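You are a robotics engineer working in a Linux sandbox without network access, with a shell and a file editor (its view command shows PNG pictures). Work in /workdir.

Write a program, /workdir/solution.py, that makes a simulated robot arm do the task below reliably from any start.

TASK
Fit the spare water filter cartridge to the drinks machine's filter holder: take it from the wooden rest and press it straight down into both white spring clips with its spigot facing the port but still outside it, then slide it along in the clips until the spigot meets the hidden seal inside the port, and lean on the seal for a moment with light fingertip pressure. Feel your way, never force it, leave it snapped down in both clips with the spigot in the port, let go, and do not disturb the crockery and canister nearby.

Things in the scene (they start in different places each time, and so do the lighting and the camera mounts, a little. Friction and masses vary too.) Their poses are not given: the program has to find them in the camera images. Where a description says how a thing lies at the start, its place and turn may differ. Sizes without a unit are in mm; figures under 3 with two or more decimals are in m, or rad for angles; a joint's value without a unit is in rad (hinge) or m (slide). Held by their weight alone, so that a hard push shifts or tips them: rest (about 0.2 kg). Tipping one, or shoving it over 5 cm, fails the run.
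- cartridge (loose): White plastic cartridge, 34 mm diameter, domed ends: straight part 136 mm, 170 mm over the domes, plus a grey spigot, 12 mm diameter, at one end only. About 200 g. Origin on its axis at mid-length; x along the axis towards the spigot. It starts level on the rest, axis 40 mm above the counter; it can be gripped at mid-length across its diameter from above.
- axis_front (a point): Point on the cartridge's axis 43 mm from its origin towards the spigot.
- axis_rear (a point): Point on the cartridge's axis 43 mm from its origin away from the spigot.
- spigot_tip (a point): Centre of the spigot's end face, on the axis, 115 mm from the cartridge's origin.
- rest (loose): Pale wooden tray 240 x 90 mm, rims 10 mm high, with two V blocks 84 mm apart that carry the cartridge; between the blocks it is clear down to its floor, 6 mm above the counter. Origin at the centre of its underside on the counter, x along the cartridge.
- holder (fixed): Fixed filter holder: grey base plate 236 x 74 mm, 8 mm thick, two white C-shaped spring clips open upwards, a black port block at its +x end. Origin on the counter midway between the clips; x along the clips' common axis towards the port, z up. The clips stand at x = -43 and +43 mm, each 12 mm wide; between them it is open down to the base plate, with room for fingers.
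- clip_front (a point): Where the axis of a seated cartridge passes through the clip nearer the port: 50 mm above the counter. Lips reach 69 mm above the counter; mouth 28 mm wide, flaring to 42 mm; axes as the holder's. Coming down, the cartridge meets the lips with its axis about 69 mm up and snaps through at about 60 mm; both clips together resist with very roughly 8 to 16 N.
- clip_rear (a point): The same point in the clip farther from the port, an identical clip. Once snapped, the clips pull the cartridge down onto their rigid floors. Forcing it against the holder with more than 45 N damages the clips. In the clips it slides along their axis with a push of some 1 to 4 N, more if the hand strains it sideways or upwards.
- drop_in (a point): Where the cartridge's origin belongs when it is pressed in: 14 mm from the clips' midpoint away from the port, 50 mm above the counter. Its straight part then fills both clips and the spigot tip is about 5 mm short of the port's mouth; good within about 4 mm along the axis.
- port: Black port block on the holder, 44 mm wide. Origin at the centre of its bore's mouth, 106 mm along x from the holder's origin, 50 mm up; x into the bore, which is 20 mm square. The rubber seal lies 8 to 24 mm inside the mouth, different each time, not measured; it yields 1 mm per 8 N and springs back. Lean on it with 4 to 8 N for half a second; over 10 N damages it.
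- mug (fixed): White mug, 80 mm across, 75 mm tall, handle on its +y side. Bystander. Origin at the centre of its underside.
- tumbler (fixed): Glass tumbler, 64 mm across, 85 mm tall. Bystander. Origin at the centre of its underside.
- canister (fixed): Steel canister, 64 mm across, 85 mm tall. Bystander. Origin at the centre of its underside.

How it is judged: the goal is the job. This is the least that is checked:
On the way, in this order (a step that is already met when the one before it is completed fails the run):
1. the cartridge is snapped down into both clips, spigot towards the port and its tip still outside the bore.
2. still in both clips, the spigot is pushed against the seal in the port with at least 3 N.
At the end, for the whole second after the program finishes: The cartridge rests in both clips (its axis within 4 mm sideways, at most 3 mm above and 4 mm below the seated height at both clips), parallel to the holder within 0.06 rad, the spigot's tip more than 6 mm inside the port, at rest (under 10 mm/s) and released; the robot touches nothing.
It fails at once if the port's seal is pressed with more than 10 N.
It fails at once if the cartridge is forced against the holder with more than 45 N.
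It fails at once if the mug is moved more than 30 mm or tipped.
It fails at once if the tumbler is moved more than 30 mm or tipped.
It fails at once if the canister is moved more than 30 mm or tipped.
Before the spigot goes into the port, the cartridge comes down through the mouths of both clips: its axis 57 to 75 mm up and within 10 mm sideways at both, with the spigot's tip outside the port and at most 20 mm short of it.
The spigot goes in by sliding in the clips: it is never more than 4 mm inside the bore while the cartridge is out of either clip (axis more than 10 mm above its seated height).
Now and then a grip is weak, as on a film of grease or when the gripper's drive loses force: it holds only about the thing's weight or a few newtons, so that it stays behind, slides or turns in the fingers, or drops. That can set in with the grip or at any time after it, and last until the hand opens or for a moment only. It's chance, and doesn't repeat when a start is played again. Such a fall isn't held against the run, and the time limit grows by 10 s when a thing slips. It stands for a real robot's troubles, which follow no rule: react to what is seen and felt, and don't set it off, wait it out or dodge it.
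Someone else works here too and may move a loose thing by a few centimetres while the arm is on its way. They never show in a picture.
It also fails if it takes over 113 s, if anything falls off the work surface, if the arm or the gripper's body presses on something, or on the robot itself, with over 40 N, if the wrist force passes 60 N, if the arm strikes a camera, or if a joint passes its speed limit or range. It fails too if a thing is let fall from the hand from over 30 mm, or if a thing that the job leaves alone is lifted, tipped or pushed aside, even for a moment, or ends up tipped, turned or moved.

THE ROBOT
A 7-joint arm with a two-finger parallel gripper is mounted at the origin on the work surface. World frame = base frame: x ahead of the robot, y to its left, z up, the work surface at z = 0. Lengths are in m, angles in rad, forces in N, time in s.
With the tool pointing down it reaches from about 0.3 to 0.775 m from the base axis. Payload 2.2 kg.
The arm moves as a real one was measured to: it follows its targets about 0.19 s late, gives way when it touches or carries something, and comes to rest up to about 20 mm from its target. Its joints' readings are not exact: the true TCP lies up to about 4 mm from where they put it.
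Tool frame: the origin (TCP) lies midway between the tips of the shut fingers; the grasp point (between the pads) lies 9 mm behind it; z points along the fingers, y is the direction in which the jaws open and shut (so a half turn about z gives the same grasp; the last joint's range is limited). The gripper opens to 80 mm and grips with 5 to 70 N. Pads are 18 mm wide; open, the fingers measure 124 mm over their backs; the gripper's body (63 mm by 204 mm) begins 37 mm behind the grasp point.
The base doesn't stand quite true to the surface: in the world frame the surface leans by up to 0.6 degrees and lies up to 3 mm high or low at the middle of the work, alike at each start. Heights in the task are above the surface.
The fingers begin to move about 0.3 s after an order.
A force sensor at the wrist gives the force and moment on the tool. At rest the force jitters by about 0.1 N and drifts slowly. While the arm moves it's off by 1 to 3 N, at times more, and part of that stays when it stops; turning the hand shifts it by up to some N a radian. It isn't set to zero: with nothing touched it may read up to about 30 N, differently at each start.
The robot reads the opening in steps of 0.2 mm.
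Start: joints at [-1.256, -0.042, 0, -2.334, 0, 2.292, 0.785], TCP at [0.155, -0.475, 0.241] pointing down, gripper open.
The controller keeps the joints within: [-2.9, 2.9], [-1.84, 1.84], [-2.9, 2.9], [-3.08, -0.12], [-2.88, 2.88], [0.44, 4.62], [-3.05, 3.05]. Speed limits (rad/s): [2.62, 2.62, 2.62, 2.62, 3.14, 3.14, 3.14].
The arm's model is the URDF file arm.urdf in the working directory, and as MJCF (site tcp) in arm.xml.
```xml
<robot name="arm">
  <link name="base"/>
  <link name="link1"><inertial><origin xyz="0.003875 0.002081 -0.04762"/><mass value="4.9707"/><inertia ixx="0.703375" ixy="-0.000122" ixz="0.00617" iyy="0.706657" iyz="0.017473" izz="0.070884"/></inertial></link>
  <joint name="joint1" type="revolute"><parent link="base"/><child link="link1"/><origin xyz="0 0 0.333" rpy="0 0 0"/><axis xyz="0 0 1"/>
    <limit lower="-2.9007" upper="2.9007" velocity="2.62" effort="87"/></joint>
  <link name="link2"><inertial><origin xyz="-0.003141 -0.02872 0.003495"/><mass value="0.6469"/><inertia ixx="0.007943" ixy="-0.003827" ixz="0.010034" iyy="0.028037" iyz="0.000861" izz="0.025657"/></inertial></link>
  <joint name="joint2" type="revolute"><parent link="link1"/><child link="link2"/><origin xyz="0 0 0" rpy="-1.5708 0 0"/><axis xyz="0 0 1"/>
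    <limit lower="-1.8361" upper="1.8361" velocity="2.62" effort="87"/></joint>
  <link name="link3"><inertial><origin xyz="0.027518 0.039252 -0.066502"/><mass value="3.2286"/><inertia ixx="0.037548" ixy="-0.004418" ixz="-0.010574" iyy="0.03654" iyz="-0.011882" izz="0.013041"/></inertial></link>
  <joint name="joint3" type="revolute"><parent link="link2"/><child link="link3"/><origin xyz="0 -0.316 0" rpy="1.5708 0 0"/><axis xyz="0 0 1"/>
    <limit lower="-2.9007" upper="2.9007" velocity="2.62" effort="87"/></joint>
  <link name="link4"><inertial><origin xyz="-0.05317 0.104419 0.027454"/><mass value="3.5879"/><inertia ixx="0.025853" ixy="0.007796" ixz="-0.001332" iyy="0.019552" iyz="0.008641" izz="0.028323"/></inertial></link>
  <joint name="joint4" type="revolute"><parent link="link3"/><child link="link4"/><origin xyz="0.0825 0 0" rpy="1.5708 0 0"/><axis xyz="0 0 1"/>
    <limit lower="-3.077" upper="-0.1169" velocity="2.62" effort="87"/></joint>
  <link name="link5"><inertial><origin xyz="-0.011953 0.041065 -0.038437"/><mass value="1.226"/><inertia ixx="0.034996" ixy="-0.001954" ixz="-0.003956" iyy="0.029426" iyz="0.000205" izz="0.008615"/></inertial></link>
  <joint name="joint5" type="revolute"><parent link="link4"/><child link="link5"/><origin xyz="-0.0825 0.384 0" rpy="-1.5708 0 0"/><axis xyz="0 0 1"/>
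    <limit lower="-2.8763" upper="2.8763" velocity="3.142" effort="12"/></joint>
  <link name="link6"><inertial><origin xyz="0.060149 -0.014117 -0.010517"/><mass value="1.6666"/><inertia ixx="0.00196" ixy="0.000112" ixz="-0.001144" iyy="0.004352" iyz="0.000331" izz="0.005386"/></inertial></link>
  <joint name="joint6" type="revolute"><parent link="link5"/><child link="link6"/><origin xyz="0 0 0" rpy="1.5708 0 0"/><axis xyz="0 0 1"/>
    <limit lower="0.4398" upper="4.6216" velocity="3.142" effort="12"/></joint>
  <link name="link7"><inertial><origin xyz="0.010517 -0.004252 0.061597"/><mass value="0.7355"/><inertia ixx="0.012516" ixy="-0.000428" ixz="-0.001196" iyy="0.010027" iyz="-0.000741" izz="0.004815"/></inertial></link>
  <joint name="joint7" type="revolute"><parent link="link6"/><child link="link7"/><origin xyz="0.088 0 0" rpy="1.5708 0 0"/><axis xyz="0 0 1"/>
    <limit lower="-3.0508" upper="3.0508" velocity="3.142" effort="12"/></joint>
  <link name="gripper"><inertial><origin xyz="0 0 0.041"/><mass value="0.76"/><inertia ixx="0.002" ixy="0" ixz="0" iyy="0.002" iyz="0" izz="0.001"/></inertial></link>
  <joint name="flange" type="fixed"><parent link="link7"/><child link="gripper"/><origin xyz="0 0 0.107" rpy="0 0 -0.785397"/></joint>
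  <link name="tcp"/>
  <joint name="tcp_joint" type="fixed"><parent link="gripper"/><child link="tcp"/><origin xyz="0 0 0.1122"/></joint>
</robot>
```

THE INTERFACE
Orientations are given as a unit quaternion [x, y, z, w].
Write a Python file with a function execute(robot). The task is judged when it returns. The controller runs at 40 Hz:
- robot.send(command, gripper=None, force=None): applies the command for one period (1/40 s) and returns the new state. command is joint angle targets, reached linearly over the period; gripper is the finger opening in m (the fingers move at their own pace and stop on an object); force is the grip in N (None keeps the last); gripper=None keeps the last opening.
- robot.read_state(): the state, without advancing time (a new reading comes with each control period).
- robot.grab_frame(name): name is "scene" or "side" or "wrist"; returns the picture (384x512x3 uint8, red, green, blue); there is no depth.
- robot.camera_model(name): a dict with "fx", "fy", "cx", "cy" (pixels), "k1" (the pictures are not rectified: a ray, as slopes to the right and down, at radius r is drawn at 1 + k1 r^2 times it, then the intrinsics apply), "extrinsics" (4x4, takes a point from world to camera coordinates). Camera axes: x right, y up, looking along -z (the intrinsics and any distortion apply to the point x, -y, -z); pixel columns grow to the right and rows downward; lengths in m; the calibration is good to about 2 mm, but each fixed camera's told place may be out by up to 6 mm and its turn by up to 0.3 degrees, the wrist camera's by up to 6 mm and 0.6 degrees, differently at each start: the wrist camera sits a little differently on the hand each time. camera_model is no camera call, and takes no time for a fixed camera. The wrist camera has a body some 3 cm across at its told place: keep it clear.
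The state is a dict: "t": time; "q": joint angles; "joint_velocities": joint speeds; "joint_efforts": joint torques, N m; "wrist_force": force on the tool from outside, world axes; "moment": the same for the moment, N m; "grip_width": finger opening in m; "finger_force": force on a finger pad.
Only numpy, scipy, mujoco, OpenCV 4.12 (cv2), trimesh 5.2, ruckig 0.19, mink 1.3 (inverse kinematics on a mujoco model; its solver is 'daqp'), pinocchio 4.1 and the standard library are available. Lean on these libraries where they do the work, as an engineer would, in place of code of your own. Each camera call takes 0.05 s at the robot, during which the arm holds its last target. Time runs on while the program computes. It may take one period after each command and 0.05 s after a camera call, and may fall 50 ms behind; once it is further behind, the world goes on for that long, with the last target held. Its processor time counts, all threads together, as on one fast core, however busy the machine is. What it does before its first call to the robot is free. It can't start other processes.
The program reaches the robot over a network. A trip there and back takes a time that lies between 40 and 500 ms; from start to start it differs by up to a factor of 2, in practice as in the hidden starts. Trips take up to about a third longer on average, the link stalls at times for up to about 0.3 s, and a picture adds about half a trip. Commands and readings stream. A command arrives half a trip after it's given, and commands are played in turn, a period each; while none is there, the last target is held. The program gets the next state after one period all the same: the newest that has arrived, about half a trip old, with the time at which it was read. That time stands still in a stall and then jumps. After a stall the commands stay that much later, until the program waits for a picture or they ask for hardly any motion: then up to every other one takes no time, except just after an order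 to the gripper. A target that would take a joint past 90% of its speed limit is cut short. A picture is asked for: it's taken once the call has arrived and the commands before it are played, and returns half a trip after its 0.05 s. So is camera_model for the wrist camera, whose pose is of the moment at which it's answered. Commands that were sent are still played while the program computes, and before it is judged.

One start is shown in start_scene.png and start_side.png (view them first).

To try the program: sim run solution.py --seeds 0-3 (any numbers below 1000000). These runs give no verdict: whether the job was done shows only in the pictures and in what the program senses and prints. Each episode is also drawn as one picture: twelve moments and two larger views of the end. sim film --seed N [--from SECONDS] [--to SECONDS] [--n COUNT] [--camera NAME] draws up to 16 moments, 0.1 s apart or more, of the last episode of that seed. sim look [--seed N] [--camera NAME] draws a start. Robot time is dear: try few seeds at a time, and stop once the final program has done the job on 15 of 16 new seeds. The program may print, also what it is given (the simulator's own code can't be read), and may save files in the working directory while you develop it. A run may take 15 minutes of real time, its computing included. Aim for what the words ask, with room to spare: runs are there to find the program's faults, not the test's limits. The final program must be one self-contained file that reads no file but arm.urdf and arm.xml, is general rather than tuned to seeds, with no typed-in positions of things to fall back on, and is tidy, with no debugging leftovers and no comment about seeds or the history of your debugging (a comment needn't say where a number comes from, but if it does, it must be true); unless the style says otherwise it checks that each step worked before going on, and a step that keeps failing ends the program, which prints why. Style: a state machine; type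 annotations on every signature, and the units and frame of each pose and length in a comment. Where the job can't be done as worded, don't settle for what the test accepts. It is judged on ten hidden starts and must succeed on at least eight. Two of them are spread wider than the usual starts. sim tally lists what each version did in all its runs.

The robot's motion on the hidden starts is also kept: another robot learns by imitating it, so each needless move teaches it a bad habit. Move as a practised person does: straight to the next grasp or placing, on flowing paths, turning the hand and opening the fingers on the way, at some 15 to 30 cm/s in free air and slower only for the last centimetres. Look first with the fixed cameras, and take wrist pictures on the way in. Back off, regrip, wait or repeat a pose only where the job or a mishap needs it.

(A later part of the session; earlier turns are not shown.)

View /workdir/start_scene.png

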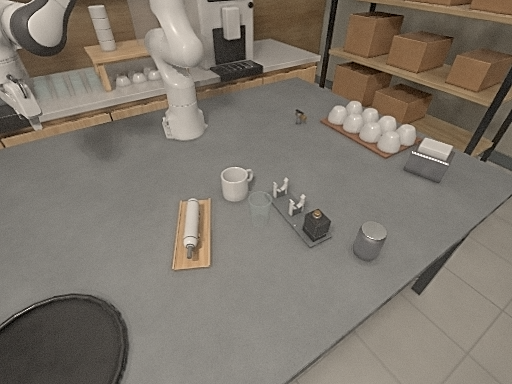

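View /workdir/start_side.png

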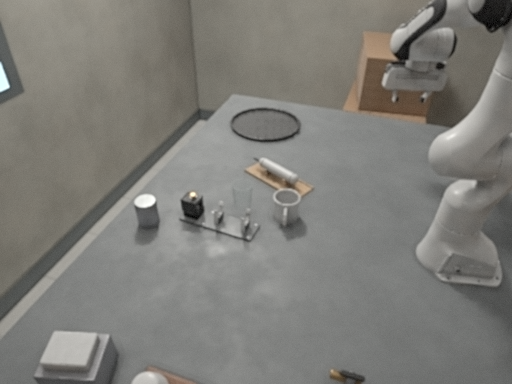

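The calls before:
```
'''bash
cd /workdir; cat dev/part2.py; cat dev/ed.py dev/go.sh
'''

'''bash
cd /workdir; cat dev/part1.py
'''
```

```text


# ----------------------------------------------------------------------------------------------------- arm

PERIOD = 0.025  # s
TCP_TO_HAND = matrix([0, 0, -0.009, np.pi, 0, 0])  # the hand in the tool frame

# The arm acts as springs to its targets, at the joints and at the tool, working against sag and joint friction.
JOINT_STIFFNESS = np.diag([40.0, 30.0, 50.0, 25.0, 35.0, 25.0, 10.0])  # N m/rad
TOOL_STIFFNESS = np.diag([400.0] * 3 + [15.0] * 3)                     # N/m, N m/rad
JOINT_FRICTION = np.array([0.6, 0.0, 0.6, 0.85, 0.4, 0.62, 0.48])      # N m
SHOULDER_FRICTION = 1.6                                                # N m at the second joint per m of reach
JOINT_BIAS = np.array([-0.17, 0.0, 0.1, -0.45, 0.0, -0.22, 0.0])       # N m
SAG_WEIGHT = 3.8                                                       # N at the tool
NO_PUSH = np.zeros(6)


class Abort(Exception):
    """The job cannot go on; the message says why."""


class Arm:
    """Moves the hand in the world, leading its joint targets by what sag and friction would hold back."""

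    def __init__(self, robot: Any) -> None:
        self.model = mujoco.MjModel.from_xml_path("arm.xml")
        self.planned = mink.Configuration(self.model)
        self.sensed = mink.Configuration(self.model)
        self.reach_task = mink.FrameTask("tcp", "site", position_cost=1.0, orientation_cost=0.3)
        self.elbow_task = mink.DampingTask(self.model, [1e-3, 1e-3, 1.0, 1e-3, 1e-3, 1e-3, 1e-3])
        self.limits = [mink.ConfigurationLimit(self.model, min_distance_from_limits=0.08)]
        self.robot = robot
        self.state = robot.read_state()
        self.history: deque[dict[str, Any]] = deque([self.state], maxlen=80)
        self.planned.update(self.state["q"])
        self.goal: Pose = pose_of(self.hand())  # hand in world
        self.heading = np.zeros(7)              # per joint, -1 to 1: which way it last went
        self.drag = np.zeros(7)                 # the same, rate-limited
        self.awake = 0.0                        # 0 to 1: fades the lead in
        self.load = 0.0                         # N, weight carried
        self.push = NO_PUSH                     # N and N m, world axes: what the hand is to exert
        self.order: dict[str, float] = {}       # gripper order to go with the next command

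    def hand(self) -> Transform:
        """The hand in the world, by the joint readings."""
        self.sensed.update(self.state["q"])
        return self.sensed.get_transform_frame_to_world("tcp", "site").as_matrix() @ TCP_TO_HAND

    def recent(self, key: str, seconds: float) -> Array:
        """The readings of the last seconds."""
        return np.array([state[key] for state in self.history if state["t"] >= self.state["t"] - seconds])

    def force(self, seconds: float = 0.06) -> Array:
        """Mean wrist force (N, world axes, not zeroed) over the last seconds."""
        return self.recent("wrist_force", seconds).mean(axis=0)

    def note(self, state: dict[str, Any]) -> None:
        """Take in a reading."""
        if state["t"] > self.state["t"]:
            self.history.append(state)
        self.state = state

    def springs(self) -> tuple[Array, Array]:
        """The tool's Jacobian (world axes) and the arm's stiffness (N m/rad) at the goal."""
        jacobian = np.zeros((6, 7))
        mujoco.mj_jacSite(self.model, self.planned.data, jacobian[:3], jacobian[3:], self.model.site("tcp").id)
        return jacobian, JOINT_STIFFNESS + jacobian.T @ TOOL_STIFFNESS @ jacobian

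    def give(self, direction: Array) -> float:
        """How far the hand gives way (m/N) along a direction (world axes)."""
        jacobian, stiffness = self.springs()
        lever = direction @ jacobian[:3]
        return float(lever @ np.linalg.solve(stiffness, lever))

    def step(self) -> None:
        """Send one period's command for the present goal and push."""
        before = self.planned.q
        self.reach_task.set_target(mink.SE3.from_matrix(matrix(self.goal) @ np.linalg.inv(TCP_TO_HAND)))
        for _ in range(2):
            tasks = [self.reach_task, self.elbow_task]
            self.planned.integrate_inplace(mink.solve_ik(self.planned, tasks, 1.0, "daqp", limits=self.limits), 1.0)
        self.heading = np.clip(self.heading + (self.planned.q - before) / 0.0006, -1, 1)
        self.drag += np.clip(self.heading - self.drag, -0.25, 0.25)
        self.awake = min(self.awake + 0.1, 1.0)
        jacobian, stiffness = self.springs()
        friction = JOINT_FRICTION + np.eye(7)[1] * SHOULDER_FRICTION * np.hypot(*self.goal[:2])
        torque = JOINT_BIAS + friction * self.drag + jacobian[2] * (SAG_WEIGHT + self.load) + self.push @ jacobian
        lead = np.linalg.solve(stiffness, torque)
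        self.note(self.robot.send(self.planned.q + self.awake * lead, **self.order))
        self.order = {}

    def hold(self, seconds: float, until: Callable[[], bool] = bool) -> bool:
        """Stay for some seconds; True if that was cut short because a condition was met."""
        for _ in range(round(seconds / PERIOD)):
            self.step()
            if until():
                return True
        return False

    def reachable(self, hand: Transform) -> Pose:
        """Pose of the hand (world), its yaw unwrapped to suit the last joint's range."""
        pose = pose_of(hand)
        middle = np.arctan2(pose[1], pose[0]) + np.pi / 4
        pose[5] = middle + (pose[5] - middle + np.pi) % (2 * np.pi) - np.pi
        return pose

    def move(self, corners: Sequence[Pose], speed: float = 0.28, until: Callable[[], bool] = bool) -> bool:
        """Sweep past corners (hand in world) to the last one at up to speed (m/s); False if a condition stopped it."""
        points = np.vstack([self.goal, *corners])
        degree = min(2, len(points) - 1)
        knots = np.r_[np.zeros(degree), np.linspace(0, 1, len(points) - degree + 1), np.ones(degree)]
        path = BSpline(knots, points, degree)(np.linspace(0, 1, 400))
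        strides = np.diff(path, axis=0) * [1, 1, 1, 0.22, 0.22, 0.22]  # m: a turn counts as at this radius
        stations = np.r_[0, np.cumsum(np.linalg.norm(strides, axis=1) + 1e-9)]
        request, timing = ruckig.InputParameter(1), ruckig.Trajectory(1)
        request.current_position, request.target_position = [0.0], [stations[-1]]
        request.max_velocity, request.max_acceleration, request.max_jerk = [speed], [0.7], [3.0]
        request.min_acceleration = [-0.45]
        ruckig.Ruckig(1).calculate(request, timing)
        for time in np.arange(PERIOD, timing.duration + PERIOD, PERIOD):
            station = timing.at_time(min(time, timing.duration))[0][0]
            self.goal = np.array([np.interp(station, stations, column) for column in path.T])
            self.step()
            if until():
                return False
        return True

    def anchor(self) -> None:
        """Let the next move start from where the resting hand really is, so that it takes out the error."""
        self.planned.update(self.state["q"])
        self.goal = self.reachable(self.hand())

    def bear(self, extra: Array, rate: float, until: Callable[[], bool]) -> bool:
        """Add a force (N, world axes) to the push at a rate (N/s); False if a condition stopped it."""
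        count = 1 + int(np.linalg.norm(extra) / rate / PERIOD)
        for _ in range(count):
            self.push = self.push + np.r_[extra, 0, 0, 0] / count
            self.step()
            if until():
                return False
        return True

    def relax(self, seconds: float = 0.4) -> None:
        """Ease off: make the goal where the hand is, and let the push fade."""
        start, push, here = self.goal, self.push, self.reachable(self.hand())
        for share in np.linspace(0, 1, round(seconds / PERIOD) + 1)[1:]:
            self.goal, self.push = start + share * (here - start), push * (1 - share)
            self.heading = np.zeros(7)
            self.step()

    def picture(self, camera: str) -> Array:
        """A picture from one of the cameras."""
        picture = self.robot.grab_frame(camera)
        self.note(self.robot.read_state())
        return picture
class F:
    def __init__(s,n): s.n=n; s.s=open(n).read()
    def rep(s,a,b):
        assert a in s.s,a
        s.s=s.s.replace(a,b); open(s.n,'w').write(s.s)
    def cut(s,a,b,new):
        i=s.s.index(a); j=s.s.index(b,i) if b else len(s.s); s.s=s.s[:i]+new+s.s[j:]; open(s.n,'w').write(s.s)
#!/bin/bash
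cd /workdir; cat dev/part1.py dev/part2.py dev/part3.py > solution.py; cat solution.py $2 dev/rec.py > dev/run.py
sim run dev/run.py --seeds $1 > out.txt; cat out.txt >> dev/all.txt; cat out.txt
python - <<'P'
import re,os
for b in re.split(r'(?m)^seed (?=\d+:)',open('out.txt').read())[1:]:
    k=re.search(r'key (\d+)',b)
    if k: os.rename(f'data/key_{k[1]}.pkl',f'data/r{b.split(":")[0]}.pkl')
P
```

```text
"""Fit the water filter cartridge into its holder and lean it on the port's seal.

Units are m, rad, N and s unless a comment says px.

Frames (all have z up when level):
  world      the robot's base frame.
  hand       origin at the grasp point, x towards the wrist camera, y along the jaws, z from the tips to the wrist.
  cartridge  origin on the axis at mid-length, x towards the spigot.
  holder     origin on the counter midway between the clips, x towards the port.
A Pose is [x, y, z, roll, pitch, yaw] of one frame in another; a Transform is the same as a 4x4 matrix.
"""
from __future__ import annotations

import itertools
from collections import Counter, deque
from enum import Enum, auto
from typing import Any, Callable, NamedTuple, Sequence

import cv2
import mink
import mujoco
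import numpy as np
import ruckig
from scipy.interpolate import BSpline
from scipy.signal import fftconvolve
from scipy.spatial.transform import Rotation

Array = np.ndarray
Pose = np.ndarray
Transform = np.ndarray

# Cartridge (m, cartridge frame).
RADIUS = 0.017
STRAIGHT_X = 0.068
RING_X = 0.0649
SPIGOT_TIP_X = 0.115
REST_Z = 0.040  # m, height of the axis above the counter when on the rest

# Holder (m, holder frame).
CLIP_X = 0.043
SEAT_Z = 0.050
LIP_Z = 0.069
DROP_IN_X = -0.014
MOUTH_X = 0.106
SEAL_DEPTHS = (0.008, 0.024)  # m inside the mouth: nearest and farthest


# ------------------------------------------------------------------------------------------------ geometry

def matrix(pose: Sequence[float]) -> Transform:
    """Transform of a pose."""
    result = np.eye(4)
    result[:3, :3] = Rotation.from_euler("xyz", pose[3:]).as_matrix()
    result[:3, 3] = pose[:3]
    return result


def pose_of(transform: Transform) -> Pose:
    """Pose of a transform."""
    return np.r_[transform[:3, 3], Rotation.from_matrix(transform[:3, :3]).as_euler("xyz")]


def shift(x: float = 0.0, y: float = 0.0, z: float = 0.0) -> Transform:
    """Pure translation (m)."""
    return matrix([x, y, z, 0.0, 0.0, 0.0])


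def raised(pose: Pose, height: float) -> Pose:
    """A pose moved up by a height (m)."""
    return pose + [0, 0, height, 0, 0, 0]


def apply(transform: Transform, points: Array) -> Array:
    """Points (..., 3; m) taken from a frame into its parent."""
    return points @ transform[:3, :3].T + transform[:3, 3]


def box(xs: Sequence[float], ys: Sequence[float], zs: Sequence[float]) -> Array:
    """Every combination of the given coordinates (m), as points."""
    return np.array(list(itertools.product(xs, ys, zs)), float)


def turned(profile: Sequence[tuple[float, float]], count: int = 32) -> Array:
    """Points (m) of a solid of revolution about x, from (x, radius) pairs."""
    angles = np.linspace(0, 2 * np.pi, count, endpoint=False)
    return np.vstack([np.c_[np.full(count, x), r * np.cos(angles), r * np.sin(angles)] for x, r in profile])


def stud(x: float, y: float, zs: Sequence[float], radius: float) -> Array:
    """Points (m) of an upright cylinder."""
    return turned([(z, radius) for z in zs], 16)[:, [1, 2, 0]] + [x, y, 0.0]


# -------------------------------------------------------------------------------------------------- vision

class Tone(Enum):
    """How a part differs from what lies around it in a picture."""
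    DARK = 0
    LIGHT = 1
    WARM = 2
    ANY = 3
    UNUSED = 4  # the part only hides others


class Part(NamedTuple):
    """A convex piece of a thing."""
    points: Array  # m, the thing's frame
    tone: Tone


class Edges(NamedTuple):
    """Places where a model expects a step in the picture."""
    points: Array   # m, the thing's frame
    normals: Array  # unit vectors in the picture, pointing out of the part
    tones: Array    # Tone values


class Probe(NamedTuple):
    """Points of a thing, all at one height, that should (weight > 0) or should not show a cue."""
    cue: str
    weight: float
    points: Array  # m, the thing's frame


class Fit(NamedTuple):
    """A model laid over pictures."""
    transform: Transform  # the thing in the views' frame
    quality: float        # share of its visible edges that were found


class View:
    """One picture and the camera that took it."""

    def __init__(self, picture: Array, lens: dict[str, Any], camera: Transform) -> None:
        self.lens = lens
        self.place(camera)
        rgb = cv2.GaussianBlur(picture.astype(np.float32), (0, 0), 0.7) + 12.0
        self.light = np.log(rgb.mean(axis=2))
        self.warmth = np.log(rgb[..., 0] / rgb[..., 2])
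        self.clear = np.zeros(picture.shape[:2], np.uint8)
        self.clear[3:-3, 3:-3] = 1

    def place(self, camera: Transform) -> None:
        """Set the camera's pose in the frame in which things are to be located: the view's frame."""
        self.camera, self.extrinsics = camera, np.linalg.inv(camera)

    def project(self, points: Array) -> Array:
        """Pixels (px) at which points (m, the view's frame) are drawn."""
        local = apply(self.extrinsics, points)
        slopes = np.clip(local[..., :2] * [1, -1] / np.maximum(-local[..., 2:], 1e-3), -1.5, 1.5)
        slopes *= 1 + self.lens["k1"] * (slopes ** 2).sum(axis=-1, keepdims=True)
        return slopes * [self.lens["fx"], self.lens["fy"]] + [self.lens["cx"], self.lens["cy"]]

    def hide(self, points: Array) -> None:
        """Ignore what lies behind the convex body with these corners (m, the view's frame)."""
        hull = cv2.convexHull(np.rint(self.project(points)).astype(np.int32))
        cv2.fillConvexPoly(self.clear, hull, 0)
        cv2.polylines(self.clear, [hull], True, 0, 7)

    def cues(self) -> dict[str, Array]:
        """Per pixel, from 0 to 1: wood or brass, black, white, and thin dark line."""
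        coarse = cv2.resize(self.light, None, fx=0.125, fy=0.125, interpolation=cv2.INTER_AREA)
        around = cv2.medianBlur((coarse * 45).astype(np.uint8), 13).astype(np.float32) / 45
        contrast = self.light - cv2.resize(around, self.light.shape[::-1])
        warm = np.clip((self.warmth - np.median(self.warmth) - 0.08) / 0.2, 0, 1)
        groove = cv2.morphologyEx(self.light, cv2.MORPH_BLACKHAT, np.ones((11, 11), np.uint8))
        return {"warm": warm,
                "black": np.clip(-contrast / 0.8, 0, 1),
                "white": np.clip(0.5 + contrast / 0.6, 0, 1) * (1 - warm),
                "line": cv2.dilate(np.clip(groove / 0.3, 0, 1) * (1 - warm), np.ones((3, 3), np.uint8))}


Model = Callable[[View, Transform], Edges]


def sample(image: Array, pixels: Array) -> Array:
    """Interpolated values of an image at a 2-D array of pixels (px); 0 outside it."""
    return cv2.remap(image, pixels.astype(np.float32), None, cv2.INTER_LINEAR)


def join(pieces: Sequence[Edges]) -> Edges:
    """Several sets of edges as one."""
    return Edges(*(np.concatenate(column) for column in zip(*pieces)))


def trace(points: Array, pixels: Array, tone: Tone) -> Edges:
    """Edges every 2 px along a line of points (m) that runs clockwise round a part in the picture."""
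    steps = np.diff(pixels, axis=0)
    lengths = np.linalg.norm(steps, axis=1) + 1e-9
    ends = np.cumsum(lengths)
    stations = np.arange(1.0, ends[-1], 2.0)
    index = np.searchsorted(ends, stations)
    left = ((ends[index] - stations) / lengths[index])[:, None]
    normals = steps[index][:, ::-1] * [1, -1] / lengths[index, None]
    return Edges(points[index] * left + points[index + 1] * (1 - left), normals, np.full(len(index), tone.value))


def outlines(parts: Sequence[Part], view: View, thing: Transform) -> Edges:
    """Outlines of convex parts, less the stretches that nearer parts hide."""
    eye = apply(np.linalg.inv(thing), view.camera[:3, 3])  # m, the thing's frame
    covered = np.zeros_like(view.clear)
    pieces = []
    for part in sorted(parts, key=lambda p: np.linalg.norm(p.points.mean(axis=0) - eye)):
        pixels = view.project(apply(thing, part.points))
        hull = cv2.convexHull(pixels.astype(np.float32), returnPoints=False).ravel()
        loop = np.r_[hull, hull[0]]
        edges = trace(part.points[loop], pixels[loop], part.tone)
        if part.tone is not Tone.UNUSED and len(edges.points):
            seen = sample(covered, view.project(apply(thing, edges.points))[None])[0] == 0
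            pieces.append(Edges(*(column[seen] for column in edges)))
        cv2.fillConvexPoly(covered, np.rint(pixels[hull]).astype(np.int32), 1)
    return join(pieces)


def holder_parts() -> list[Part]:
    """Port block, its brass cap, the plate's screws, and the clips on their black pedestals (m, holder frame)."""
    parts = [Part(box((MOUTH_X, 0.157), (-0.022, 0.022), zs), Tone.DARK) for zs in ((0.008, 0.071), (0.071, 0.072))]
    parts.append(Part(stud(0.126, 0.0, (0.080, 0.086), 0.008), Tone.WARM))
    parts += [Part(stud(x, y, (0.009, 0.011), 0.004), Tone.LIGHT) for x in (-0.064, 0.080) for y in (-0.029, 0.029)]
    strips = [((0.003, 0.033), (0.012, 0.037), Tone.LIGHT),   # (y, z) ends of the flat strips that make up a jaw
              ((0.012, 0.037), (0.018, 0.049), Tone.ANY),
              ((0.018, 0.049), (0.015, 0.061), Tone.ANY),
              ((0.015, 0.061), (0.022, 0.069), Tone.LIGHT),
              ((0.020, 0.012), (0.020, 0.049), Tone.UNUSED)]
    for x in (-CLIP_X, CLIP_X):
        xs = (x - 0.006, x + 0.006)
        parts.append(Part(box(xs, (-0.017, 0.017), (0.008, 0.030)), Tone.DARK))
        for side, (low, high, tone) in itertools.product((-1, 1), strips):
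            corners = [box(xs, (side * y - 0.0008, side * y + 0.0008), (z,)) for y, z in (low, high)]
            parts.append(Part(np.vstack(corners), tone))
    return parts


HOLDER_PARTS = holder_parts()
# Cartridge body and spigot (m, cartridge frame).
BODY = turned([(end * (STRAIGHT_X + RADIUS * np.sin(a)), RADIUS * np.cos(a))
               for end in (-1, 1) for a in np.linspace(0, np.pi / 2, 8)])
SPIGOT = turned([(0.084, 0.0056), (SPIGOT_TIP_X, 0.0056)])


def holder_edges(view: View, holder: Transform) -> Edges:
    """Model of the holder."""
    return outlines(HOLDER_PARTS, view, holder)


def body_outline(view: View, cartridge: Transform) -> Edges:
    """Model of the cartridge from afar."""
    return outlines([Part(BODY, Tone.ANY)], view, cartridge)


def spigot_outline(view: View, cartridge: Transform) -> Edges:
    """Model of the spigot alone."""
    return outlines([Part(BODY, Tone.UNUSED), Part(SPIGOT, Tone.ANY)], view, cartridge)


def ring_edges(view: View, cartridge: Transform) -> Edges:
    """Model of the two dark rings round the cartridge: both sides of each, where it faces the camera."""
    eye = apply(np.linalg.inv(cartridge), view.camera[:3, 3])  # m, cartridge frame
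    angles = np.arctan2(eye[2], eye[1]) + np.linspace(-1.0, 1.0, 15)
    arcs = [np.c_[np.full(15, x + side * 0.0014), RADIUS * np.cos(angles), RADIUS * np.sin(angles)][::side]
            for x, side in itertools.product((-RING_X, RING_X), (-1, 1))]
    return join([trace(arc, view.project(apply(cartridge, arc)), Tone.DARK) for arc in arcs])


def cartridge_edges(view: View, cartridge: Transform) -> Edges:
    """Model of the cartridge from close by."""
    outline = outlines([Part(BODY, Tone.ANY), Part(SPIGOT, Tone.ANY)], view, cartridge)
    return join([outline, ring_edges(view, cartridge)])


# Corners of the +y finger (m, hand frame, y from the pad's face).
FINGER = np.vstack([box((-0.009, 0.009), (0.0, 0.015), (-0.009, 0.009)), box((-0.011, 0.011), (0.008, 0.026), (0.037,))])
# Borders of the open gripper's +y pad (m, hand frame), clockwise as the wrist camera sees them.
PAD_BORDERS = np.array([[[0.0074, 0.0495, -0.0077], [0.0074, 0.0420, -0.0077]],
                        [[-0.0085, 0.0409, 0.0030], [-0.0085, 0.0409, 0.0080]],
                        [[-0.0085, 0.0420, 0.0085], [-0.0085, 0.0485, 0.0085]],
                        [[0.0082, 0.0506, 0.0070], [0.0082, 0.0506, -0.0068]],
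                        [[0.0060, 0.0404, -0.0077], [0.0035, 0.0404, -0.0077]]])


def pad_edges(view: View, hand: Transform) -> Edges:
    """Model of the open gripper's two black pads."""
    lines = [*PAD_BORDERS, *(PAD_BORDERS[:, ::-1] * [1, -1, 1])]
    return join([trace(line, view.project(apply(hand, line)), Tone.DARK) for line in lines])


def match(view: View, model: Model, thing: Transform, reach: float) -> tuple[Edges, Array, Array]:
    """A model's visible edges, how far (px) each is from the best step within reach (px), and that step's strength."""
    edges = model(view, thing)
    pixels = view.project(apply(thing, edges.points))
    seen = sample(view.clear, pixels[None])[0] > 0
    edges, pixels = Edges(*(column[seen] for column in edges)), pixels[seen]
    if not seen.any():
        return edges, np.zeros(0), np.zeros(0)
    offsets = np.arange(-reach - 1.0, reach + 1.25, 0.5)
    scan = np.clip(pixels[:, None] + offsets[:, None] * edges.normals[:, None], 0, np.array(view.light.shape[::-1]) - 1)
    grey = np.exp(sample(view.light, scan))
    grey /= grey.mean(axis=1, keepdims=True)
    light, warmth = (values[:, 2:] - values[:, :-2] for values in (grey, sample(view.warmth, scan)))
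    steps = np.choose(edges.tones[:, None], [light, -light, -warmth, np.hypot(light, warmth)])
    before, middle, after = steps[:, :-2], steps[:, 1:-1], steps[:, 2:]
    offsets = offsets[2:-2]
    peaks = np.where((middle >= before) & (middle > after), np.clip(middle - 0.012, 0, None), 0)
    best = np.arange(len(peaks)), np.argmax(np.sqrt(peaks) * np.exp(-0.5 * (offsets / reach) ** 2), axis=1)
    fraction = (after[best] - before[best]) / np.maximum(2 * middle[best] - before[best] - after[best], 1e-6)
    return edges, offsets[best[1]] + 0.25 * np.clip(fraction, -1, 1), np.tanh(peaks[best] / 0.03)


def refine(view: View, model: Model, guess: Transform, spread: Sequence[float],
           reaches: Sequence[float] = (6, 5, 4, 3, 2, 2)) -> Fit:
    """Pull a model onto the picture's edges. spread: doubt about the guess along and about its own axes (m, rad)."""
    spread = np.asarray(spread)
    nudges = [matrix(row) for row in np.diag(spread * 0.01)]
    thing, moved = guess, np.zeros(6)
    for reach in reaches:
        edges, gaps, strengths = match(view, model, thing, reach)
        pixels = view.project(apply(thing, edges.points))
        slopes = np.transpose([((view.project(apply(thing @ nudge, edges.points)) - pixels) * edges.normals).sum(axis=1)
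                               for nudge in nudges]) / 0.01
        step = np.zeros(6)
        for tolerance in reach * np.array([1.0, 0.6, 0.4, 0.4]):
            weighted = slopes.T * 0.3 * strengths / (1 + ((gaps - slopes @ step) / tolerance) ** 2) ** 2
            step = np.linalg.solve(weighted @ slopes + np.eye(6), weighted @ gaps - moved)
        thing, moved = thing @ matrix(step * spread), moved + step
    _, gaps, strengths = match(view, model, thing, 2)
    return Fit(thing, float((strengths * (np.abs(gaps) < 1.3)).sum() / max(len(gaps), 40)))


def align(view: View, model: Model, guesses: Sequence[Transform], span: Sequence[float], cell: float) -> Transform:
< truncated lines 330-341 >
...opes = np.float32([view.project(apply(middle, points + nudge)) - pixels for nudge in 1e-3 * np.eye(3)]) / 1e-3
    shifts = np.tensordot(moves, slopes, 1)  # px
    fits = []
    for guess in guesses:
        scan = view.project(apply(guess, points)).astype(np.float32) + shifts
        steps = np.tanh((sample(across, scan) * normals[:, 0] + sample(down, scan) * normals[:, 1]) / 0.05)
        scores = np.where(tones == Tone.ANY.value, np.abs(steps), steps).mean(axis=1)
        fits.append(Fit(guess @ shift(*moves[scores.argmax()]), float(scores.max())))
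    return best_of(fits).transform


def search(views: Sequence[View], probes: Sequence[Probe], centre: Sequence[float], half: Sequence[float],
           cell: float, yaws: Array, count: int) -> list[Fit]:
    """The best few level placings of probes, on a grid of cell (m) within half (m) of centre (m, world)."""
    margin = int(0.17 / cell)
    nx, ny = (2 * int(h / cell) + 1 for h in half)
    xs, ys = (c + cell * (np.arange(n + 2 * margin) - n // 2 - margin) for c, n in zip(centre, (nx, ny)))
    cues = [view.cues() for view in views]
    scores = np.zeros((len(yaws), nx, ny), np.float32)
    pixels: dict[float, list[Array]] = {}
    for probe in probes:
        z = centre[2] + probe.points[0, 2]
        if z not in pixels:
            grid = np.stack(np.broadcast_arrays(xs[:, None], ys[None], z), axis=-1)
            pixels[z] = [view.project(grid) for view in views]
        plan = np.mean([sample(cue[probe.cue], where) for cue, where in zip(cues, pixels[z])], axis=0)
        plan *= probe.weight / len(probe.points)
        for score, yaw in zip(scores, yaws):
            cells = (probe.points[:, 0] + 1j * probe.points[:, 1]) * np.exp(1j * yaw) / cell
            for i, j in np.rint(np.c_[cells.real, cells.imag]).astype(int) + margin:
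                score += plan[i:i + nx, j:j + ny]
    fits, near = [], int(0.02 / cell)
    for _ in range(count):
        k, i, j = np.unravel_index(scores.argmax(), scores.shape)
        fits.append(Fit(matrix([xs[i + margin], ys[j + margin], centre[2], 0, 0, yaws[k]]), float(scores[k, i, j])))
        scores[np.cos(yaws - yaws[k]) > 0.9, max(i - near, 0):i + near + 1, max(j - near, 0):j + near + 1] = -np.inf
    return fits


WORK_CENTRE, WORK_HALF = (0.54, 0.0), (0.28, 0.50)  # m, world: the part of the counter that the arm reaches
ALL_YAWS = np.radians(np.arange(-180, 180, 5))
AXIS_YAWS = ALL_YAWS[:36]  # enough for probes that look the same after a half turn
HOLDER_PROBES = [  # m, holder frame
    Probe("black", 0.5, box((0.115, 0.131, 0.148), (-0.014, 0.014), (0.030,))),
    Probe("black", 0.5, box((0.115, 0.148), (-0.014, 0.014), (0.055,))),
    Probe("black", -0.6, box((0.070, 0.131), (-0.075, 0.075), (0.055,))),
    Probe("warm", 0.4, box((0.126,), (0.0,), (0.082,))),
    Probe("warm", -1.0, box((-0.06, 0.0, 0.06), (-0.025, 0.025), (0.030,))),
    Probe("white", 1.0, box((-CLIP_X, CLIP_X), (-0.018, 0.018), (0.055,))),
    Probe("white", -1.0, box((-0.070, -0.014, 0.014, 0.070), (-0.018, 0.018), (0.055,)))]
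ON_REST_PROBES = [  # m, cartridge frame: the cartridge with the wooden tray under it
    Probe("warm", 1.0, box(np.linspace(-0.11, 0.11, 7), (-0.036, 0.036), (-0.032,))),
    Probe("warm", -0.6, box((-0.09, 0.0, 0.09), (-0.058, 0.058), (-0.032,))),
    Probe("warm", -0.4, box((-0.134, 0.134), (-0.025, 0.025), (-0.032,))),
    Probe("white", 0.5, box(np.linspace(-0.07, 0.07, 5), (0.0,), (0.0,)))]
CLOSE_PROBES = [  # m, cartridge frame: the cartridge from above
    Probe("white", 1.0, box(np.linspace(-0.055, 0.055, 5), (-0.012, 0.012), (0.0,))),
    Probe("white", -1.0, box(np.linspace(-0.055, 0.055, 5), (-0.022, 0.022), (0.0,))),
    Probe("white", 0.3, box((-0.076, 0.076), (0.0,), (0.0,))),
    Probe("line", 0.7, box((-RING_X, RING_X), (-0.007, 0.0, 0.007), (0.016,)))]
FALLEN_PROBES = [  # m, cartridge frame: the cartridge on its own, from afar
    Probe("white", 1.0, box(np.linspace(-0.065, 0.065, 7), (-0.005, 0.005), (0.008,))),
    Probe("white", -0.7, box(np.linspace(-0.065, 0.065, 5), (-0.042, 0.042), (0.008,))),
    Probe("white", -0.3, box((-0.110, 0.110), (0.0,), (0.008,)))]
HALF_TURN = matrix([0, 0, 0, 0, 0, np.pi])


def best_of(fits: Sequence[Fit]) -> Fit:
    """The fit of the highest quality."""
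    return max(fits, key=lambda fit: fit.quality)


def swung(thing: Transform, pivot_x: float, limit: float, step: float) -> list[Transform]:
    """A thing turned by up to limit (rad) either way about the upright through pivot_x (m, its own frame)."""
    return [thing @ matrix([pivot_x, 0, 0, 0, 0, yaw]) @ shift(-pivot_x) for yaw in np.arange(-limit, limit + 1e-6, step)]


def agree(fits: Sequence[Fit]) -> Fit:
    """The mean of one thing's fits in several cameras, trusting the better ones more."""
    first = fits[0].transform
    qualities = np.array([fit.quality for fit in fits])
    offsets = [pose_of(np.linalg.inv(first) @ fit.transform) for fit in fits]
    return Fit(first @ matrix(np.average(offsets, axis=0, weights=qualities ** 4 + 1e-6)), float(qualities.mean()))


def survey_holder(views: Sequence[View]) -> Fit:
    """The holder in the world, from the fixed cameras; the camera that sees it best gives the other a second start."""

    def fit_near(view: View, guess: Transform) -> Fit:
        rough = align(view, holder_edges, swung(guess, 0.13, 0.32, 0.08), (0.018, 0.018), 0.003)
        return refine(view, holder_edges, rough, (0.005, 0.005, 0, 0, 0, 0.05), (3, 2))

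    candidates = []
    for start in search(views, HOLDER_PROBES, (*WORK_CENTRE, 0.0), WORK_HALF, 0.005, ALL_YAWS, 8):
        fits = [fit_near(view, start.transform) for view in views]
        lead = best_of(fits).transform
        candidates.append(agree([best_of([fit, fit_near(view, lead)]) for view, fit in zip(views, fits)]))
        if candidates[-1].quality > 0.55:
            break
    return best_of(candidates)


def spigot_evidence(view: View, cartridge: Transform) -> float:
    """How clearly, from 0 to 1, a spigot shows where this placing of the cartridge has it."""
    _, gaps, strengths = match(view, spigot_outline, cartridge, 2)
    return float((strengths ** 4 * (np.abs(gaps) < 1.3)).sum() / max(len(gaps), 10))


def survey_cartridge(views: Sequence[View], rough: Transform, holder: Transform) -> Fit:
    """The cartridge in the world, from the fixed cameras; pointing the holder's way unless it clearly does not."""
    if rough[:3, 0] @ holder[:3, 0] < 0:
        rough = rough @ HALF_TURN
    fits = [refine(view, body_outline, align(view, body_outline, swung(rough, 0.0, 0.1, 0.05), (0.024, 0.015), 0.003),
                   (0.005, 0.005, 0, 0, 0, 0.05), (3, 2)) for view in views]
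    reversal = np.mean([spigot_evidence(view, fit.transform @ HALF_TURN) - spigot_evidence(view, fit.transform)
                        for view, fit in zip(views, fits)])
    fit = agree(fits)
    return Fit(fit.transform @ HALF_TURN, fit.quality) if reversal > 0.2 else fit


def survey_fallen(views: Sequence[View], holder: Transform) -> list[Fit]:
    """Places in the world where the fixed cameras show something like the cartridge, whatever it lies on."""
    roughs = [rough for z in (RADIUS, 0.045, 0.095)
              for rough in search(views, FALLEN_PROBES, (*WORK_CENTRE, z), (0.34, 0.65), 0.006, AXIS_YAWS, 3)]
    fits = [survey_cartridge(views, rough.transform, holder) for rough in roughs]
    return [Fit(fit.transform, 0.7 * fit.quality + min(rough.quality, 0.3)) for fit, rough in zip(fits, roughs)]


def locate_pads(view: View) -> Fit:
    """Where the open hand appears in its own frame, which shows how the wrist camera really sits."""
    rough = align(view, pad_edges, [shift(z=z) for z in np.arange(-0.008, 0.009, 0.002)], (0.011, 0.011), 0.0007)
    return refine(view, pad_edges, rough, (0.004, 0.004, 0.004, 0.004, 0.002, 0.007), (5, 4, 3, 2, 2))


def upright(cartridge: Transform) -> Transform:
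    """The cartridge (world) without its meaningless roll, and level unless it clearly slopes."""
    pose = pose_of(cartridge)
    return matrix(pose * [1, 1, 1, 0, abs(pose[4]) > 0.05, 1])


def fit_cartridge(view: View, guess: Transform, spread: Sequence[float]) -> Fit:
    """The cartridge near a guess in a wrist picture; its rings count as much for the quality as all the rest."""
    fit = refine(view, cartridge_edges, guess, spread, (8, 6, 4, 2, 2))
    return Fit(fit.transform, (fit.quality + refine(view, ring_edges, fit.transform, spread, ()).quality) / 2)


def locate_cartridge(view: View, guess: Transform, half: float) -> Fit:
    """The loose cartridge in a wrist picture, within half (m) of a guess (world); it may lean on something."""
    eye, starts, fits = view.camera[:3, 3], [], []
    for rough in search([view], CLOSE_PROBES, guess[:3, 3], (half, half), 0.002 + half / 200, AXIS_YAWS, 4):
        starts.append(rough.transform if rough.transform[:3, 0] @ guess[:3, 0] > 0 else rough.transform @ HALF_TURN)
    lies = [(guess[2, 3], pose_of(guess)[4]), (0.060, 0.0), (0.100, 0.0)]  # (m, rad): height and pitch
    lies += [(RADIUS + STRAIGHT_X * abs(np.sin(pitch)), pitch) for pitch in (0.0, -0.3, 0.3, -0.6, 0.6)]
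    for count, ((height, pitch), start) in enumerate(itertools.product(lies, starts)):
        place = eye + (start[:3, 3] - eye) * (height - eye[2]) / (start[2, 3] - eye[2])  # along the line of sight
        start = matrix([*place, 0.0, pitch, pose_of(start)[5]])
        if count:
            start = align(view, cartridge_edges, swung(start, 0.0, 0.24, 0.06), (0.024, 0.008), 0.002)
        fits.append(fit_cartridge(view, start, (0.01, 0.01, 0.01, 0, 0.1, 0.1)))
        if fits[-1].quality > 0.82:
            break
    found, quality = best_of(fits)
    reverse = spigot_evidence(view, found @ HALF_TURN) > spigot_evidence(view, found) + 0.25
    return Fit(upright(found @ HALF_TURN if reverse else found), quality)


def track_cartridge(view: View, guess: Transform) -> Fit:
    """The cartridge in the hand frame: about where it is expected, or else slid or turned along the pads."""
    guesses = [shift(z=z) @ guess for z in np.linspace(-0.006, 0.006, 7)]
    if len(match(view, ring_edges, guess, 2)[1]) > 20:
        rough = align(view, cartridge_edges, guesses, (0.006, 0.006), 0.00075)
        fits = [fit_cartridge(view, rough, (0.003, 0.003, 0.003, 0, 0.02, 0.03))]
    else:  # gripped near its rear end it shows no ring, so its place along the axis is taken on trust
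        rough = align(view, cartridge_edges, guesses, (0.0, 0.006), 0.00075)
        fits = [refine(view, cartridge_edges, rough, (0, 0.003, 0.003, 0, 0.02, 0.03))]
    if fits[0].quality < 0.8:
        for pitch in np.linspace(-0.5, 0.5, 11):
            guesses = [matrix([0, 0, z, 0, pitch, 0]) for z in np.arange(-0.012, 0.022, 0.003)]
            rough = align(view, cartridge_edges, guesses, (0.04, 0.0), 0.001)
            fit = fit_cartridge(view, rough, (0.004, 0.003, 0.005, 0, 0.1, 0.03))
            fits.append(Fit(fit.transform, fit.quality - 0.05))
    return best_of(fits)


def locate_holder(view: View, guess: Transform) -> Fit:
    """The holder in a wrist picture that shows all of it, near a guess (world)."""
    rough = align(view, holder_edges, swung(guess, 0.10, 0.27, 0.03), (0.020, 0.028), 0.0016)
    return refine(view, holder_edges, rough, (0.005, 0.005, 0.003, 0, 0, 0.05))


def track_holder(view: View, guess: Transform) -> Fit:
    """The holder, very near a guess (world), from the lips and screws that show beside the cartridge."""
    guesses = [guess @ shift(z=z) for z in np.linspace(-0.004, 0.004, 5)]
    rough = align(view, holder_edges, guesses, (0.006, 0.006), 0.0006)
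    return refine(view, holder_edges, rough, (0.002, 0.002, 0.001, 0, 0, 0), (4, 3, 2))


class Post(NamedTuple):
    """An upright cylinder that the hand must keep clear of (m, world)."""
    x: float
    y: float
    top: float
    radius: float

    def gaps(self, points: Array) -> Array:
        """How far (m) points (m, world) are outside it."""
        return np.maximum(np.hypot(points[:, 0] - self.x, points[:, 1] - self.y) - self.radius, points[:, 2] - self.top)


def locate_rims(view: View, radius: float, top: float) -> list[tuple[float, Post]]:
    """Round rims of a radius (m) at a height (m, world) in a wrist picture, each with how clearly it shows."""
    cell = 0.001  # m
    offsets, near = cell * np.arange(-200, 201), cell * np.arange(-45, 46)
    grid = np.stack(np.broadcast_arrays(view.camera[0, 3] + offsets[:, None], view.camera[1, 3] + offsets, top), axis=-1)
    pixels = view.project(grid)
    seen = cv2.erode(sample(view.clear, pixels), np.ones((9, 9), np.uint8)).astype(np.float32)
    plan = cv2.GaussianBlur(sample(view.light - cv2.GaussianBlur(view.light, (0, 0), 5), pixels), (0, 0), 0.8)
    slope = cv2.Sobel(plan, cv2.CV_32F, 0, 1) + 1j * cv2.Sobel(plan, cv2.CV_32F, 1, 0)
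    grain = seen * slope ** 2 / (np.abs(slope) ** 2 + 0.03 ** 2)  # direction of an edge, whichever side is darker
    spots = near[:, None] + 1j * near
    ring = np.abs(np.abs(spots) - radius + 0.002) < 0.002
    radial = ring * np.exp(2j * np.angle(spots))
    visible, aligned = fftconvolve(seen, ring, "same"), fftconvolve(grain, radial.conj(), "same")
    straight = fftconvolve(grain, ring, "same") * fftconvolve(seen, radial.conj(), "same") / np.maximum(visible, 1)
    score = (aligned - straight).real / np.maximum(visible, 0.5 * ring.sum())  # straight lines, like wood, score 0
    posts = []
    while score.max() > 0.5:
        i, j = np.unravel_index(score.argmax(), score.shape)
        posts.append((float(score[i, j]), Post(*grid[i, j], radius)))
        cv2.circle(score, (int(j), int(i)), int(1.8 * radius / cell), 0.0, -1)
    return posts


def locate_obstacles(view: View, holder: Transform, cartridge: Transform) -> list[Post]:
    """What stands tall round the cartridge: the holder's clips and port, tumbler, canister, and mug with its handle."""
    counter = holder[2, 3]  # m, world, like the points below
    taken = np.vstack([apply(cartridge, box(np.linspace(-0.08, 0.11, 20), (0,), (0,))),
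                       apply(holder, box(np.linspace(-0.07, 0.16, 20), (-0.02, 0.02), (0,)))])
    tops = apply(holder, np.array([[-CLIP_X, 0, LIP_Z], [CLIP_X, 0, LIP_Z], [0.131, 0, 0.072], [0.126, 0, 0.086]]))
    posts = [Post(*top, radius) for top, radius in zip(tops, (0.024, 0.024, 0.034, 0.011))]
    mugs = locate_rims(view, 0.040, counter + 0.075)
    for score, post in sorted(mugs + locate_rims(view, 0.032, counter + 0.085), reverse=True):
        if post.gaps(taken).min() > -0.005:  # a vessel cannot stand where something else does
            posts.append(post)
            taken = np.vstack([taken, stud(post.x, post.y, (counter,), post.radius), [post.x, post.y, counter]])
            if (score, post) in mugs:
                posts.append(Post(post.x, post.y + 0.055, counter + 0.068, 0.018))
    return posts
```

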